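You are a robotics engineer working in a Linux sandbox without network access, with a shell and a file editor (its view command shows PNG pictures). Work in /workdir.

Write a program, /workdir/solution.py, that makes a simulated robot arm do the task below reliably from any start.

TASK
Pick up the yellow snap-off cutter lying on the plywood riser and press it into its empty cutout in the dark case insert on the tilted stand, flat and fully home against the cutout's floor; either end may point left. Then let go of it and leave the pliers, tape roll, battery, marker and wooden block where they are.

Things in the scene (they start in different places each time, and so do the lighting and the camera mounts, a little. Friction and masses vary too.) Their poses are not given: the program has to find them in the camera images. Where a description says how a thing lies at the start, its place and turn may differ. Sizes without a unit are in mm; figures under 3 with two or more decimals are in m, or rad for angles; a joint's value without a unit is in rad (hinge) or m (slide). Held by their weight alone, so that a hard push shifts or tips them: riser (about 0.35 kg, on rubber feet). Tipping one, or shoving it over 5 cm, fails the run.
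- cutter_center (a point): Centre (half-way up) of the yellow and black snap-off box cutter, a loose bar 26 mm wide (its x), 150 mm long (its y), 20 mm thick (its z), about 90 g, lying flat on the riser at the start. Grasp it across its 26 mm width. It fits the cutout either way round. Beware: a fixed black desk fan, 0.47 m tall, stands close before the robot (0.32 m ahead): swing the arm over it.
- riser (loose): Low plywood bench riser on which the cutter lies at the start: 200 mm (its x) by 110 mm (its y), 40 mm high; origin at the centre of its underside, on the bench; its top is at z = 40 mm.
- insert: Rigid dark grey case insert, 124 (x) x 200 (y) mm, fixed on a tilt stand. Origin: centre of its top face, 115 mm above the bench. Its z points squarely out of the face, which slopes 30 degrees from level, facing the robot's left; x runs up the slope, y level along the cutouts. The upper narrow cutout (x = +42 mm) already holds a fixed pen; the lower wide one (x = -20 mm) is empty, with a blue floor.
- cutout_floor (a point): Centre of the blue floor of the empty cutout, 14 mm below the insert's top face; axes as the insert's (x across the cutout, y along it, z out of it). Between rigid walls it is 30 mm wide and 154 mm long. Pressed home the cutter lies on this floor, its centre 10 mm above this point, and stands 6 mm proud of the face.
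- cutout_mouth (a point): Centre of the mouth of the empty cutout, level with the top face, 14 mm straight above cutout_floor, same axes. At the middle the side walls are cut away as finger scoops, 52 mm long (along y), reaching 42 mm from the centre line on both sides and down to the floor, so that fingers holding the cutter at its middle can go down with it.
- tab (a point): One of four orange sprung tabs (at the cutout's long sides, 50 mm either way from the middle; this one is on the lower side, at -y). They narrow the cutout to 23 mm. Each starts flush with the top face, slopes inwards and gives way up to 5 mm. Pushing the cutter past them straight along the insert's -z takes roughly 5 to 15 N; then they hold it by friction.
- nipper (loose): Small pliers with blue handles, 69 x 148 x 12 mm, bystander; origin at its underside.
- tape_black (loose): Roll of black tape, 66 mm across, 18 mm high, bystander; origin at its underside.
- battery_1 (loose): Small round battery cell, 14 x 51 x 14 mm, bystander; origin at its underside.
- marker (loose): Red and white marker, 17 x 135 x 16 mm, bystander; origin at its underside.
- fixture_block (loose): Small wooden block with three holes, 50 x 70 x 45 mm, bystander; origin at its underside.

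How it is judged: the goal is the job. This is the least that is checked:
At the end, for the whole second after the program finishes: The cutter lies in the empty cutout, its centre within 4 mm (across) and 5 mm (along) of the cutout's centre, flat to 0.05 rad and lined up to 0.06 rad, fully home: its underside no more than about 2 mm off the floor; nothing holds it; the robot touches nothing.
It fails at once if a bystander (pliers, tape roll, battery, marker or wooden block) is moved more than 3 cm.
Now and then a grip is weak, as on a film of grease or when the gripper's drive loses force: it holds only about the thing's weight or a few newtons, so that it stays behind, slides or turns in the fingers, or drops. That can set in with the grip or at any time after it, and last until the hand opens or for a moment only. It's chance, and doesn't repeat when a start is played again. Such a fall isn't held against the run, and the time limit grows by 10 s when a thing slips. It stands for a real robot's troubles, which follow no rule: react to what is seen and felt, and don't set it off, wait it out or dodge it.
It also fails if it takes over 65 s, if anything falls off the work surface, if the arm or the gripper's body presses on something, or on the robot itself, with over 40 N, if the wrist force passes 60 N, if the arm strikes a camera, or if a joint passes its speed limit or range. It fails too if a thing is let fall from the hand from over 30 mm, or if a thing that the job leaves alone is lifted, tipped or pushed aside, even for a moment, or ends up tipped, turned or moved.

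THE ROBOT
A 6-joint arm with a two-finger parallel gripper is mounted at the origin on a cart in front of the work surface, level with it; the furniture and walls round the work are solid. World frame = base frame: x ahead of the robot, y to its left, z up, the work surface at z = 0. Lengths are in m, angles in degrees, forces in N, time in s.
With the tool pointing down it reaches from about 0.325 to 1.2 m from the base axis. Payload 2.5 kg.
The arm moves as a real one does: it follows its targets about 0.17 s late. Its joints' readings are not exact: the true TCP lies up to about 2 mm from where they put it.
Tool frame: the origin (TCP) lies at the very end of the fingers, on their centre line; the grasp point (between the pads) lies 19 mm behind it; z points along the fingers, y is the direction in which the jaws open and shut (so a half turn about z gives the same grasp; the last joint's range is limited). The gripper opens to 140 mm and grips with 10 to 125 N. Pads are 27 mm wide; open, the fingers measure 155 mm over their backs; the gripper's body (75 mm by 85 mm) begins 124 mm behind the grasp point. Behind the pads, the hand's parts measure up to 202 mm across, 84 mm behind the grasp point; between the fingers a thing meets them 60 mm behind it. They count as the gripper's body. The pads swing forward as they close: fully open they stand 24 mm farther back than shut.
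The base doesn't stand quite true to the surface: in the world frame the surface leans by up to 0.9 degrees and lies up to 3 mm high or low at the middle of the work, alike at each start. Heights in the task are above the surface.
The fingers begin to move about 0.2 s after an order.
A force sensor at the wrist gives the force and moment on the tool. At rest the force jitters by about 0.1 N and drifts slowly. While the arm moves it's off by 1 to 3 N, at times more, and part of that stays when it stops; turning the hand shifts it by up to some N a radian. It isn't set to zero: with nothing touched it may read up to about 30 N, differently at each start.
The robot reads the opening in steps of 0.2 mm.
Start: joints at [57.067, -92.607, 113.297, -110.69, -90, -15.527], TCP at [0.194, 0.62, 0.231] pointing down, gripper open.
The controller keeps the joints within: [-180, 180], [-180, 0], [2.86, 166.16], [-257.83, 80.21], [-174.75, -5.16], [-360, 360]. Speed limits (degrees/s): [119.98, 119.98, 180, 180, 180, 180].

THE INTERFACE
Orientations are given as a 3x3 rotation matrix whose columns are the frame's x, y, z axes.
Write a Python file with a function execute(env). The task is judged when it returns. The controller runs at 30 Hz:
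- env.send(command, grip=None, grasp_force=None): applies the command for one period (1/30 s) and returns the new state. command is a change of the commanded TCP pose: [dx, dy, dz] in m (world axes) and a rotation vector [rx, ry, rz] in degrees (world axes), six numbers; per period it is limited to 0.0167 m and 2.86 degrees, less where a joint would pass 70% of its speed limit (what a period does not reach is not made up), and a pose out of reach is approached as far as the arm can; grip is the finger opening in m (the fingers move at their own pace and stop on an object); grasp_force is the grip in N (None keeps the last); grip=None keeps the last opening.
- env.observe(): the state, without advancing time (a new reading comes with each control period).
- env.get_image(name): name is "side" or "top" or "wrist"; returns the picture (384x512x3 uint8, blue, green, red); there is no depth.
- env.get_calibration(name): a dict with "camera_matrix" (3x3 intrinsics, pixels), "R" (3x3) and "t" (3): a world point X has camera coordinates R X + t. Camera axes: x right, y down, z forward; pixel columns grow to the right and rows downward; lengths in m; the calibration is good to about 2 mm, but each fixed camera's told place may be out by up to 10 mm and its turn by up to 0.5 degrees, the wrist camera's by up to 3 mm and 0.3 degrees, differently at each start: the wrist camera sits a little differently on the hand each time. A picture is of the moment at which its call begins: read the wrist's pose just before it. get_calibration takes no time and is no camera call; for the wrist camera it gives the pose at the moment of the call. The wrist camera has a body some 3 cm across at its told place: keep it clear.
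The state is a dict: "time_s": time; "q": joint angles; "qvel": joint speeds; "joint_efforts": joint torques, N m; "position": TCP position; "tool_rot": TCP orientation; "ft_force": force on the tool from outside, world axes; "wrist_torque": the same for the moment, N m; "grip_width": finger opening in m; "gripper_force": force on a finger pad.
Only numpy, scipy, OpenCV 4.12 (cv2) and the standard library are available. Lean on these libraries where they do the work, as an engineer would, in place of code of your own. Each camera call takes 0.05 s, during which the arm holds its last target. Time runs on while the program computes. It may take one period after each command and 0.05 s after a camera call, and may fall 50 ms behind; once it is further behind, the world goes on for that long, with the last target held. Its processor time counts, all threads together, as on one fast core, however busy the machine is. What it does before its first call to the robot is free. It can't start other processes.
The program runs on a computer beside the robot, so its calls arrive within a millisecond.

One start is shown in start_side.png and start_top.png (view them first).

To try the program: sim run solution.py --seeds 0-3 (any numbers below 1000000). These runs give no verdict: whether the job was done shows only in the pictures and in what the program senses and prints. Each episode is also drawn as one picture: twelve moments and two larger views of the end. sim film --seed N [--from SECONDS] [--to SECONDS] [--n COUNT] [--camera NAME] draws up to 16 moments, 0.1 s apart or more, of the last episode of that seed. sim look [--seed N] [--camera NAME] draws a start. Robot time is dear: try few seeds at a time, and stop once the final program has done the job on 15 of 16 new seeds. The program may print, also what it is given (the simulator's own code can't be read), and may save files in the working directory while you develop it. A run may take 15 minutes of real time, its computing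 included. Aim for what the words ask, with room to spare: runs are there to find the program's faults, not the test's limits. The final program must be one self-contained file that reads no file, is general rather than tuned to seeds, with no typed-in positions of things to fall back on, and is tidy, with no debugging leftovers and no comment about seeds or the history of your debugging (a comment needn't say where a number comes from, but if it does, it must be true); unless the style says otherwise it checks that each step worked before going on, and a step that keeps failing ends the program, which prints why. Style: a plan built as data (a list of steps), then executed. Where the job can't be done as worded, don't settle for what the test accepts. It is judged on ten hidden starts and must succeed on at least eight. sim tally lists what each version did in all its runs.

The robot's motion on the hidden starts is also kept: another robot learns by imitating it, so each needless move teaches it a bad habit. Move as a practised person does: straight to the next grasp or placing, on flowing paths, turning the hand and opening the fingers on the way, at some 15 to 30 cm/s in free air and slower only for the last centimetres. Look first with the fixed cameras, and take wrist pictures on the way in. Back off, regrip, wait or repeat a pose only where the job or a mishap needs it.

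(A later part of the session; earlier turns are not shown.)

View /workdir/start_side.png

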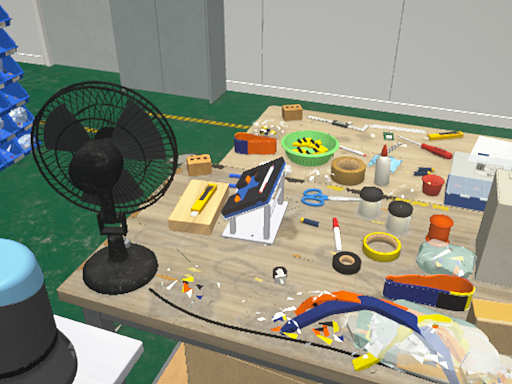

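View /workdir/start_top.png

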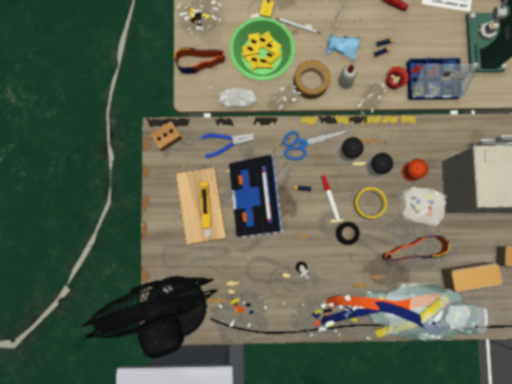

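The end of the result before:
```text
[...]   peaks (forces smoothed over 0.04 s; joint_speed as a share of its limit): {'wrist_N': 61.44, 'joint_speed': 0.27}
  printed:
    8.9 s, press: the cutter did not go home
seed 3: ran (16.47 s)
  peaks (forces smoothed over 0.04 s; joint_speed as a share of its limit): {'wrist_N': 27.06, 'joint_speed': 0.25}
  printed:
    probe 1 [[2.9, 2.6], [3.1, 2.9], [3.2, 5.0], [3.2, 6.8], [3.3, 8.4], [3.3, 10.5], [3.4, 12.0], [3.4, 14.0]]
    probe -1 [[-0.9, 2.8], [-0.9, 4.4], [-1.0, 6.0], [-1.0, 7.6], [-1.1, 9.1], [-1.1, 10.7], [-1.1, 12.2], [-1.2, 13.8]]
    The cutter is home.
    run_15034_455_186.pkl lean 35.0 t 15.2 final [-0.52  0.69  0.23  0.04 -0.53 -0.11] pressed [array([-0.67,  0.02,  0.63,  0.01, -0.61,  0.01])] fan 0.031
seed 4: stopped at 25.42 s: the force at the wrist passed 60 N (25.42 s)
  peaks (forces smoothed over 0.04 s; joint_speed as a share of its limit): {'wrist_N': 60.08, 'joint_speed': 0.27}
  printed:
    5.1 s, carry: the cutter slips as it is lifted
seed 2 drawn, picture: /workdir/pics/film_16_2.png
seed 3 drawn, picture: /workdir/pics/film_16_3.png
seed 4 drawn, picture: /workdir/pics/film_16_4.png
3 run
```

View /workdir/pics/film_16_2.png

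View /workdir/pics/film_16_4.png

```bash
cd /workdir; ls -t d | head -4; sim film --seed 2 --from 6 --to 9.4 --n 12 --camera wrist; sim film --seed 4 --from 4 --to 25.4 --n 16 --camera wrist; python3 an.py 15034 6 9 2
```

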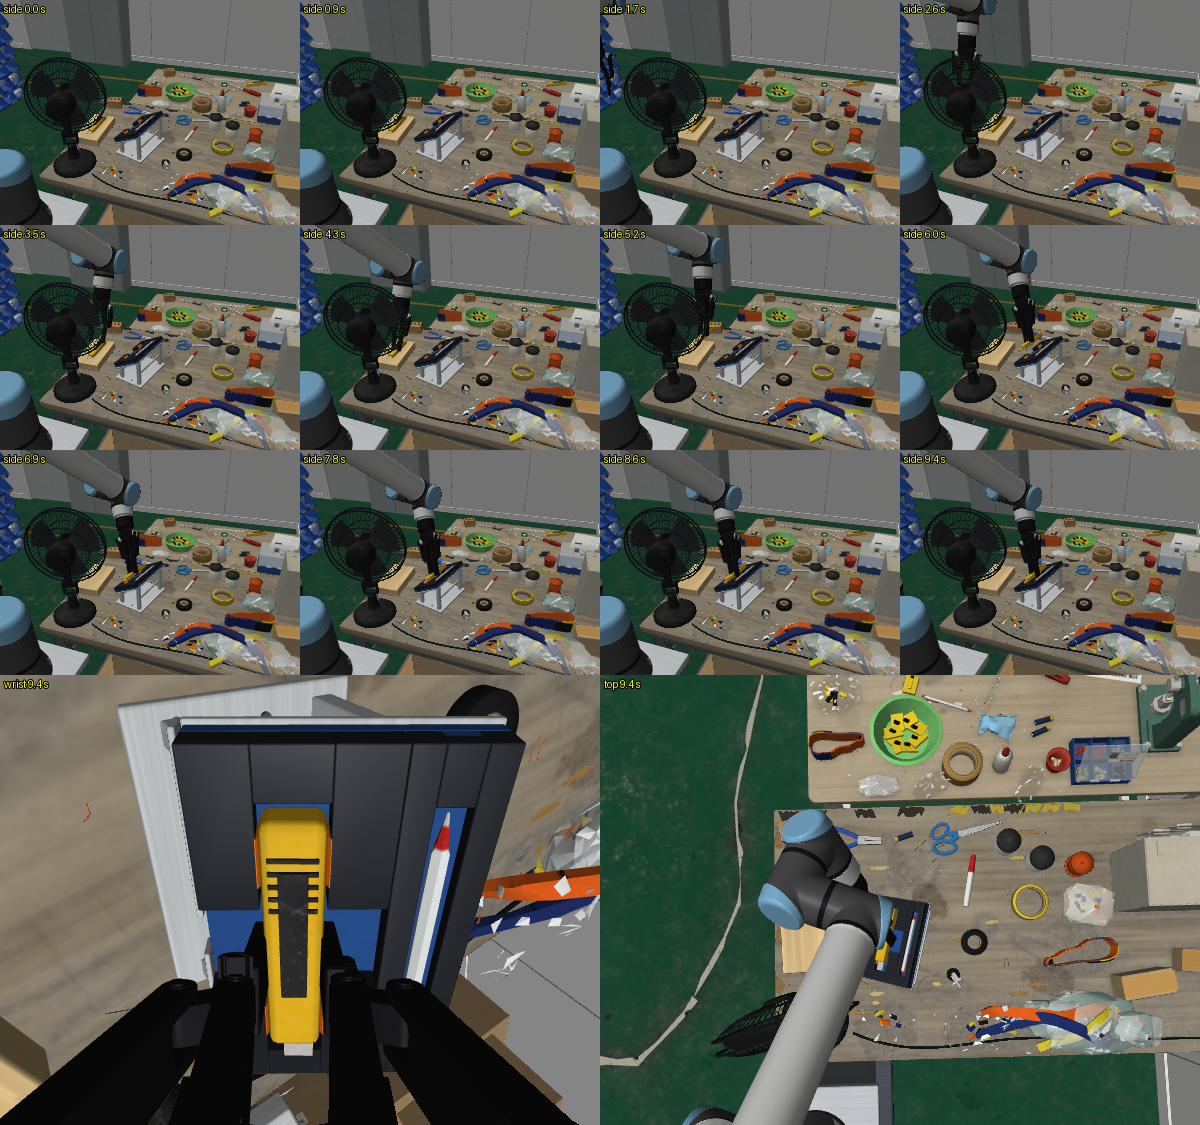

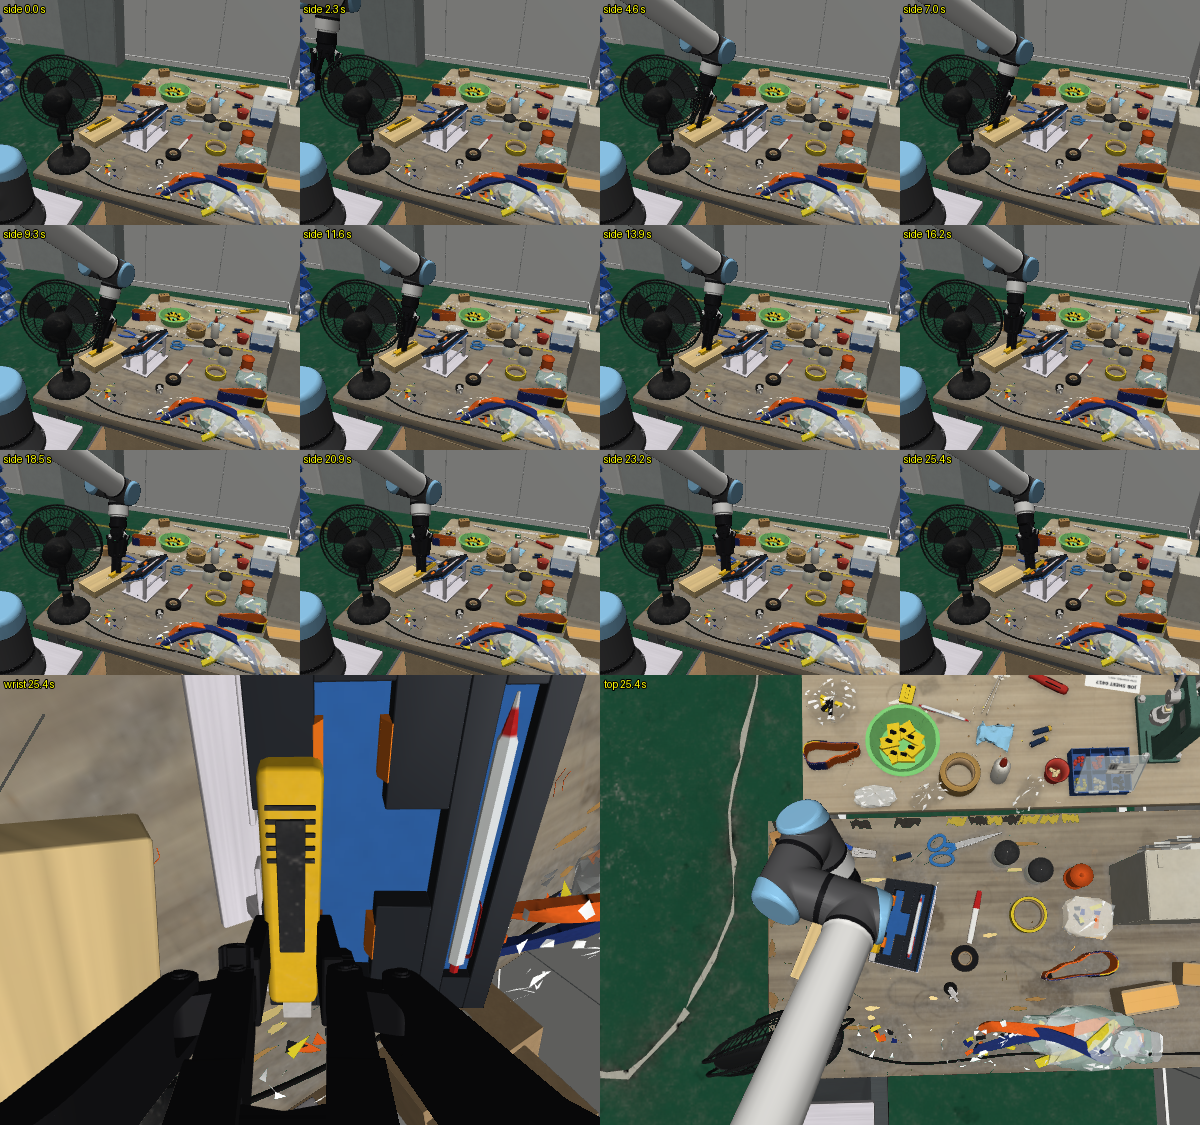

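```text
run_15034_455_186.pkl
run_14874_598_181.pkl
run_14831_598_181.pkl
run_14775_599_179.pkl
picture: /workdir/pics/part_0_2.png
picture: /workdir/pics/part_1_4.png
1 0.05 open_p 66 1.00 [ 194.37  621.28  232.7  -107.41    0.    180.  ] d [ 0.97 -0.4  -1.49 -0.    0.    0.01] sd [0.06 0.04 0.15 0.03 0.03 0.03] 8ms
2 2.97 cutter 130 1.00 [568.76 -40.39  51.17  12.74   0.62  -0.12] d [ 1.68  0.48  0.37  0.62 -0.12 -0.36] sd [0.51 0.23 0.67 0.42 0.24 0.12] 12ms
2 2.97 cutter 111 0.85 [ 587.43  -36.06   51.54 -167.25   -0.56    0.18] d [-1.85 -0.46  0.74 -0.56  0.18 -0.34] sd [0.58 0.31 0.93 0.43 0.33 0.14] 13ms
3 3.18 cutter 121 1.00 [569.3  -40.28  52.17  12.79   0.9   -0.34] d [ 0.55  0.    1.    0.28 -0.22  0.05] sd [0.43 0.1  0.49 0.34 0.21 0.09] 8ms
4 3.37 cutter 130 1.00 [569.62 -40.36  52.82  12.82   1.06  -0.39] d [ 0.29 -0.14  0.65  0.16 -0.05  0.03] sd [0.38 0.06 0.39 0.29 0.15 0.07] 4ms
5 3.58 cutter 130 1.00 [569.8  -40.61  53.2   12.82   1.09  -0.42] d [ 0.12 -0.27  0.38  0.03 -0.03 -0.  ] sd [0.33 0.04 0.31 0.27 0.13 0.06] 8ms
6 4.90 cutter 97 1.00 [569.01 -40.96  67.22  12.79   1.16  -0.5 ] d [ 0.04 -0.07  0.09  0.08 -0.15 -0.01] sd [0.3  0.07 0.26 0.34 0.12 0.09] 8ms
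6 4.90 cutout 0 0.00 [ 456.84 -186.41  105.     -2.3   -30.     -0.  ] d [ 0.  0.  0. -0.  0.  0.] sd [4.02 3.8  3.3  0.72 1.18 1.77] 0ms
7 5.52 cutter 95 0.99 [520.65 -87.44 150.19   4.51 -16.37   0.92] d [-0.2   0.06 -0.19  0.01  0.05 -0.  ] sd [0.31 0.07 0.27 0.31 0.12 0.08] 8ms
7 5.52 cutout 71 0.82 [ 456.41 -186.02  104.33   -2.64  -29.17    0.77] d [-0.44  0.65 -0.39  0.83  0.94 -0.29] sd [0.86 0.27 0.95 0.21 0.24 0.14] 8ms
8 5.70 cutter 93 0.97 [ 497.98 -111.15  157.84    1.03  -23.31    0.82] d [-0.21  0.01 -0.14  0.03  0.06 -0.  ] sd [0.3  0.06 0.26 0.29 0.12 0.07] 4ms
8 5.70 cutout 63 0.79 [ 456.11 -186.12  104.18   -2.66  -29.15    0.8 ] d [-0.29 -0.02 -0.19  0.03  0.03 -0.01] sd [0.58 0.17 0.71 0.2  0.2  0.11] 4ms
9 5.85 cutter 95 0.97 [ 479.94 -132.13  157.1    -1.29  -27.18    0.8 ] d [ 0.    0.01 -0.09  0.03  0.05 -0.01] sd [0.32 0.06 0.27 0.27 0.12 0.07] 7ms
9 5.85 cutout 53 0.77 [ 455.84 -186.24  104.1    -2.64  -29.1     0.83] d [-0.26 -0.08 -0.14  0.05  0.03  0.01] sd [0.48 0.13 0.64 0.24 0.19 0.1 ] 8ms
10 6.03 cutter 96 1.00 [ 464.96 -153.58  147.68   -2.43  -28.89    0.78] d [-0.12  0.02 -0.05  0.01  0.03 -0.01] sd [0.3  0.06 0.27 0.26 0.12 0.07] 4ms
10 6.03 cutout 59 0.82 [ 455.58 -186.45  104.     -2.6   -29.02    0.88] d [-0.24 -0.15 -0.21  0.08  0.03  0.03] sd [0.41 0.12 0.51 0.2  0.17 0.11] 8ms
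11 6.65 cutter 92 0.95 [ 456.32 -178.61  118.04   -2.56  -29.      0.86] d [ 0.17 -0.03  0.12  0.02 -0.05  0.03] sd [0.31 0.06 0.27 0.25 0.12 0.07] 8ms
11 6.65 cutout 56 0.82 [ 455.31 -186.88  104.07   -2.55  -28.96    0.99] d [-0.25 -0.41 -0.16  0.06  0.09  0.05] sd [0.39 0.12 0.4  0.16 0.15 0.12] 4ms
12 8.27 cutter 87 0.91 [ 454.51 -188.46  101.12   -2.54  -28.95    0.39] d [-0.66  0.   -0.28 -0.01 -0.61 -0.  ] sd [0.38 0.06 0.3  0.24 0.13 0.06] 7ms
13 14.65 cutter 121 0.93 [ 454.67 -188.06  100.44   -2.68  -28.92    0.4 ] d [ 0.14  0.68 -0.4   0.03  0.07 -0.12] sd [0.34 0.04 0.27 0.24 0.11 0.06] 7ms
6.00 [-2.95  2.22 40.84] [ 4.81 10.36 60.01] [0. 0. 0.] [0. 0. 0.] 22.4 59
6.12 [-3.86  0.98 30.56] [-0.53  4.75 46.8 ] [ 1.32 -1.04 -1.39] [-0.03 -0.12  0.01] 22.4 59
6.18 [-3.99  0.67 25.98] [-2.06  3.04 40.75] [ 1.47 -0.84 -0.08] [-0.   -0.04 -0.  ] 22.4 59
6.25 [-4.    0.53 22.42] [-2.96  1.9  34.51] [0.48 0.34 0.01] [ 0.02 -0.09 -0.01] 22.4 59
6.32 [-3.98  0.45 19.87] [-3.57  1.25 29.16] [ 0.61  0.31 -0.7 ] [ 0.03 -0.11 -0.01] 22.4 59
6.38 [-3.97  0.42 18.67] [-3.86  0.9  24.99] [ 1.19  0.44 -0.58] [ 0.02 -0.11 -0.02] 22.4 59
6.45 [-3.98  0.41 18.04] [-3.97  0.71 21.98] [ 1.26 -0.1  -0.63] [ 0.03 -0.12 -0.03] 22.4 59
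6.52 [-3.98  0.4  17.14] [-4.03  0.59 20.05] [ 0.81  0.01 -0.49] [ 0.03 -0.1  -0.02] 22.4 59
6.58 [-3.98  0.4  16.16] [-3.97  0.47 18.75] [1.05 0.16 0.15] [ 0.03 -0.08 -0.02] 22.4 59
6.65 [-3.98  0.4  15.17] [-4.01  0.5  17.63] [1.26 0.54 0.01] [ 0.04 -0.08 -0.02] 22.4 59
6.77 [-4.28  0.1  13.97] [-3.99  0.43 16.  ] [1.35 0.45 0.21] [ 0.04 -0.07 -0.04] 22.4 59
6.83 [-4.35  0.02 12.92] [-4.09  0.32 15.21] [ 0.96  0.26 -0.08] [ 0.05 -0.07 -0.03] 22.4 59
6.90 [-4.37  0.   11.9 ] [-4.22  0.21 14.27] [ 1.19  0.24 -0.35] [ 0.02 -0.08 -0.03] 22.4 59
6.97 [-4.37 -0.   10.9 ] [-4.28  0.12 13.31] [ 1.24  0.39 -0.06] [ 0.03 -0.08 -0.04] 22.4 59
7.03 [-4.37 -0.    9.9 ] [-4.34  0.09 12.32] [ 1.21 -0.07 -0.32] [ 0.02 -0.07 -0.03] 22.4 59
7.10 [-4.37 -0.    8.9 ] [-4.33  0.05 11.32] [ 1.4   0.24 -0.05] [ 0.03 -0.08 -0.04] 22.4 59
7.17 [-4.37 -0.    7.9 ] [-4.36  0.02 10.32] [ 1.06  0.09 -0.35] [ 0.04 -0.07 -0.03] 22.4 59
7.23 [-4.37 -0.    6.9 ] [-4.37  0.01  9.32] [ 1.47  0.03 -0.27] [ 0.03 -0.08 -0.03] 22.4 59
7.30 [-4.37 -0.    5.9 ] [-4.37  0.05  8.32] [1.09 0.35 2.13] [ 0.09  0.31 -0.07] 22.4 59
7.37 [-4.37 -0.    4.9 ] [-4.36  0.09  7.37] [1.22 1.79 4.13] [ 0.5   0.69 -0.43] 22.4 60
7.43 [-4.37 -0.    3.9 ] [-4.34  0.07  6.45] [1.09 0.89 5.68] [ 0.19  1.11 -0.17] 22.4 60
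7.50 [-4.37 -0.    2.9 ] [-4.32  0.01  5.49] [0.82 0.99 5.54] [ 0.22  1.07 -0.21] 22.4 60
7.57 [-4.37 -0.    1.9 ] [-4.27  0.03  4.47] [1.48 0.88 4.06] [ 0.23  0.84 -0.21] 22.4 59
7.63 [-4.37 -0.    0.93] [-4.33  0.03  3.42] [1.56 1.1  1.96] [ 0.25  0.27 -0.22] 22.4 59
7.70 [-4.37 -0.    0.12] [-4.34  0.05  2.39] [1.18 0.63 1.83] [ 0.22  0.3  -0.22] 22.4 59
7.77 [-4.37 -0.   -0.53] [-4.37  0.06  1.43] [1.19 0.61 1.88] [ 0.23  0.31 -0.23] 22.4 59
7.83 [-4.37 -0.   -1.03] [-4.38  0.09  0.61] [1.28 0.49 1.75] [ 0.22  0.3  -0.23] 22.4 59
7.90 [-4.37 -0.   -1.41] [-4.36  0.04 -0.1 ] [0.94 0.47 2.1 ] [ 0.22  0.32 -0.23] 22.4 59
7.97 [-4.37 -0.   -1.71] [-4.4   0.09 -0.64] [0.41 0.64 3.94] [ 0.21  0.8  -0.21] 22.4 59
8.03 [-4.37 -0.   -1.99] [-4.41  0.03 -1.08] [-0.43  0.5   5.92] [ 0.21  1.33 -0.2 ] 22.4 60
8.10 [-4.37 -0.   -2.26] [-4.39  0.05 -1.38] [-0.99  0.57  7.91] [ 0.22  1.79 -0.2 ] 22.4 60
8.17 [-4.37 -0.   -2.51] [-4.42  0.03 -1.6 ] [-2.18  0.7  16.5 ] [ 0.32  3.78 -0.25] 22.4 60
8.23 [-4.37 -0.   -2.69] [-4.4   0.02 -1.68] [-3.42  1.05 24.14] [ 0.45  5.65 -0.35] 22.4 61
8.35 [-4.33  0.01 -1.77] [-4.38  0.02 -1.67] [-3.87  1.15 23.92] [ 0.48  5.78 -0.39] 22.4 61
8.42 [-4.22  0.01 -1.14] [-4.4   0.09 -1.57] [-3.51  1.   17.02] [ 0.44  4.27 -0.32] 22.4 60
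8.48 [-4.1   0.   -0.51] [-4.42  0.09 -1.46] [-2.28  0.64  6.43] [ 0.28  1.79 -0.23] 22.4 60
8.55 [-3.98  0.    0.13] [-4.35  0.13 -1.14] [-1.03  0.73  3.2 ] [ 0.28  0.93 -0.23] 22.4 59
8.62 [-3.87 -0.    0.76] [-4.27  0.14 -0.67] [-0.49  1.03  1.34] [ 0.31  0.43 -0.26] 22.4 59
8.68 [-3.75 -0.01  1.39] [-4.19  0.17 -0.16] [ 0.31  0.93 -0.48] [ 0.3  -0.02 -0.26] 22.4 59
8.75 [-3.69 -0.01  1.71] [-4.03  0.14  0.42] [ 0.59  0.99 -2.26] [ 0.25 -0.36 -0.25] 22.4 59
8.82 [-3.69 -0.01  1.71] [-3.92  0.12  0.95] [ 0.58  0.95 -2.18] [ 0.25 -0.32 -0.27] 22.4 59
8.88 [-3.69 -0.01  1.71] [-3.86  0.12  1.28] [ 0.58  0.72 -2.27] [ 0.26 -0.32 -0.25] 22.4 59
8.95 [-3.69 -0.01  1.71] [-3.81  0.1   1.46] [ 0.6   0.8  -2.12] [ 0.24 -0.35 -0.24] 22.4 59
```

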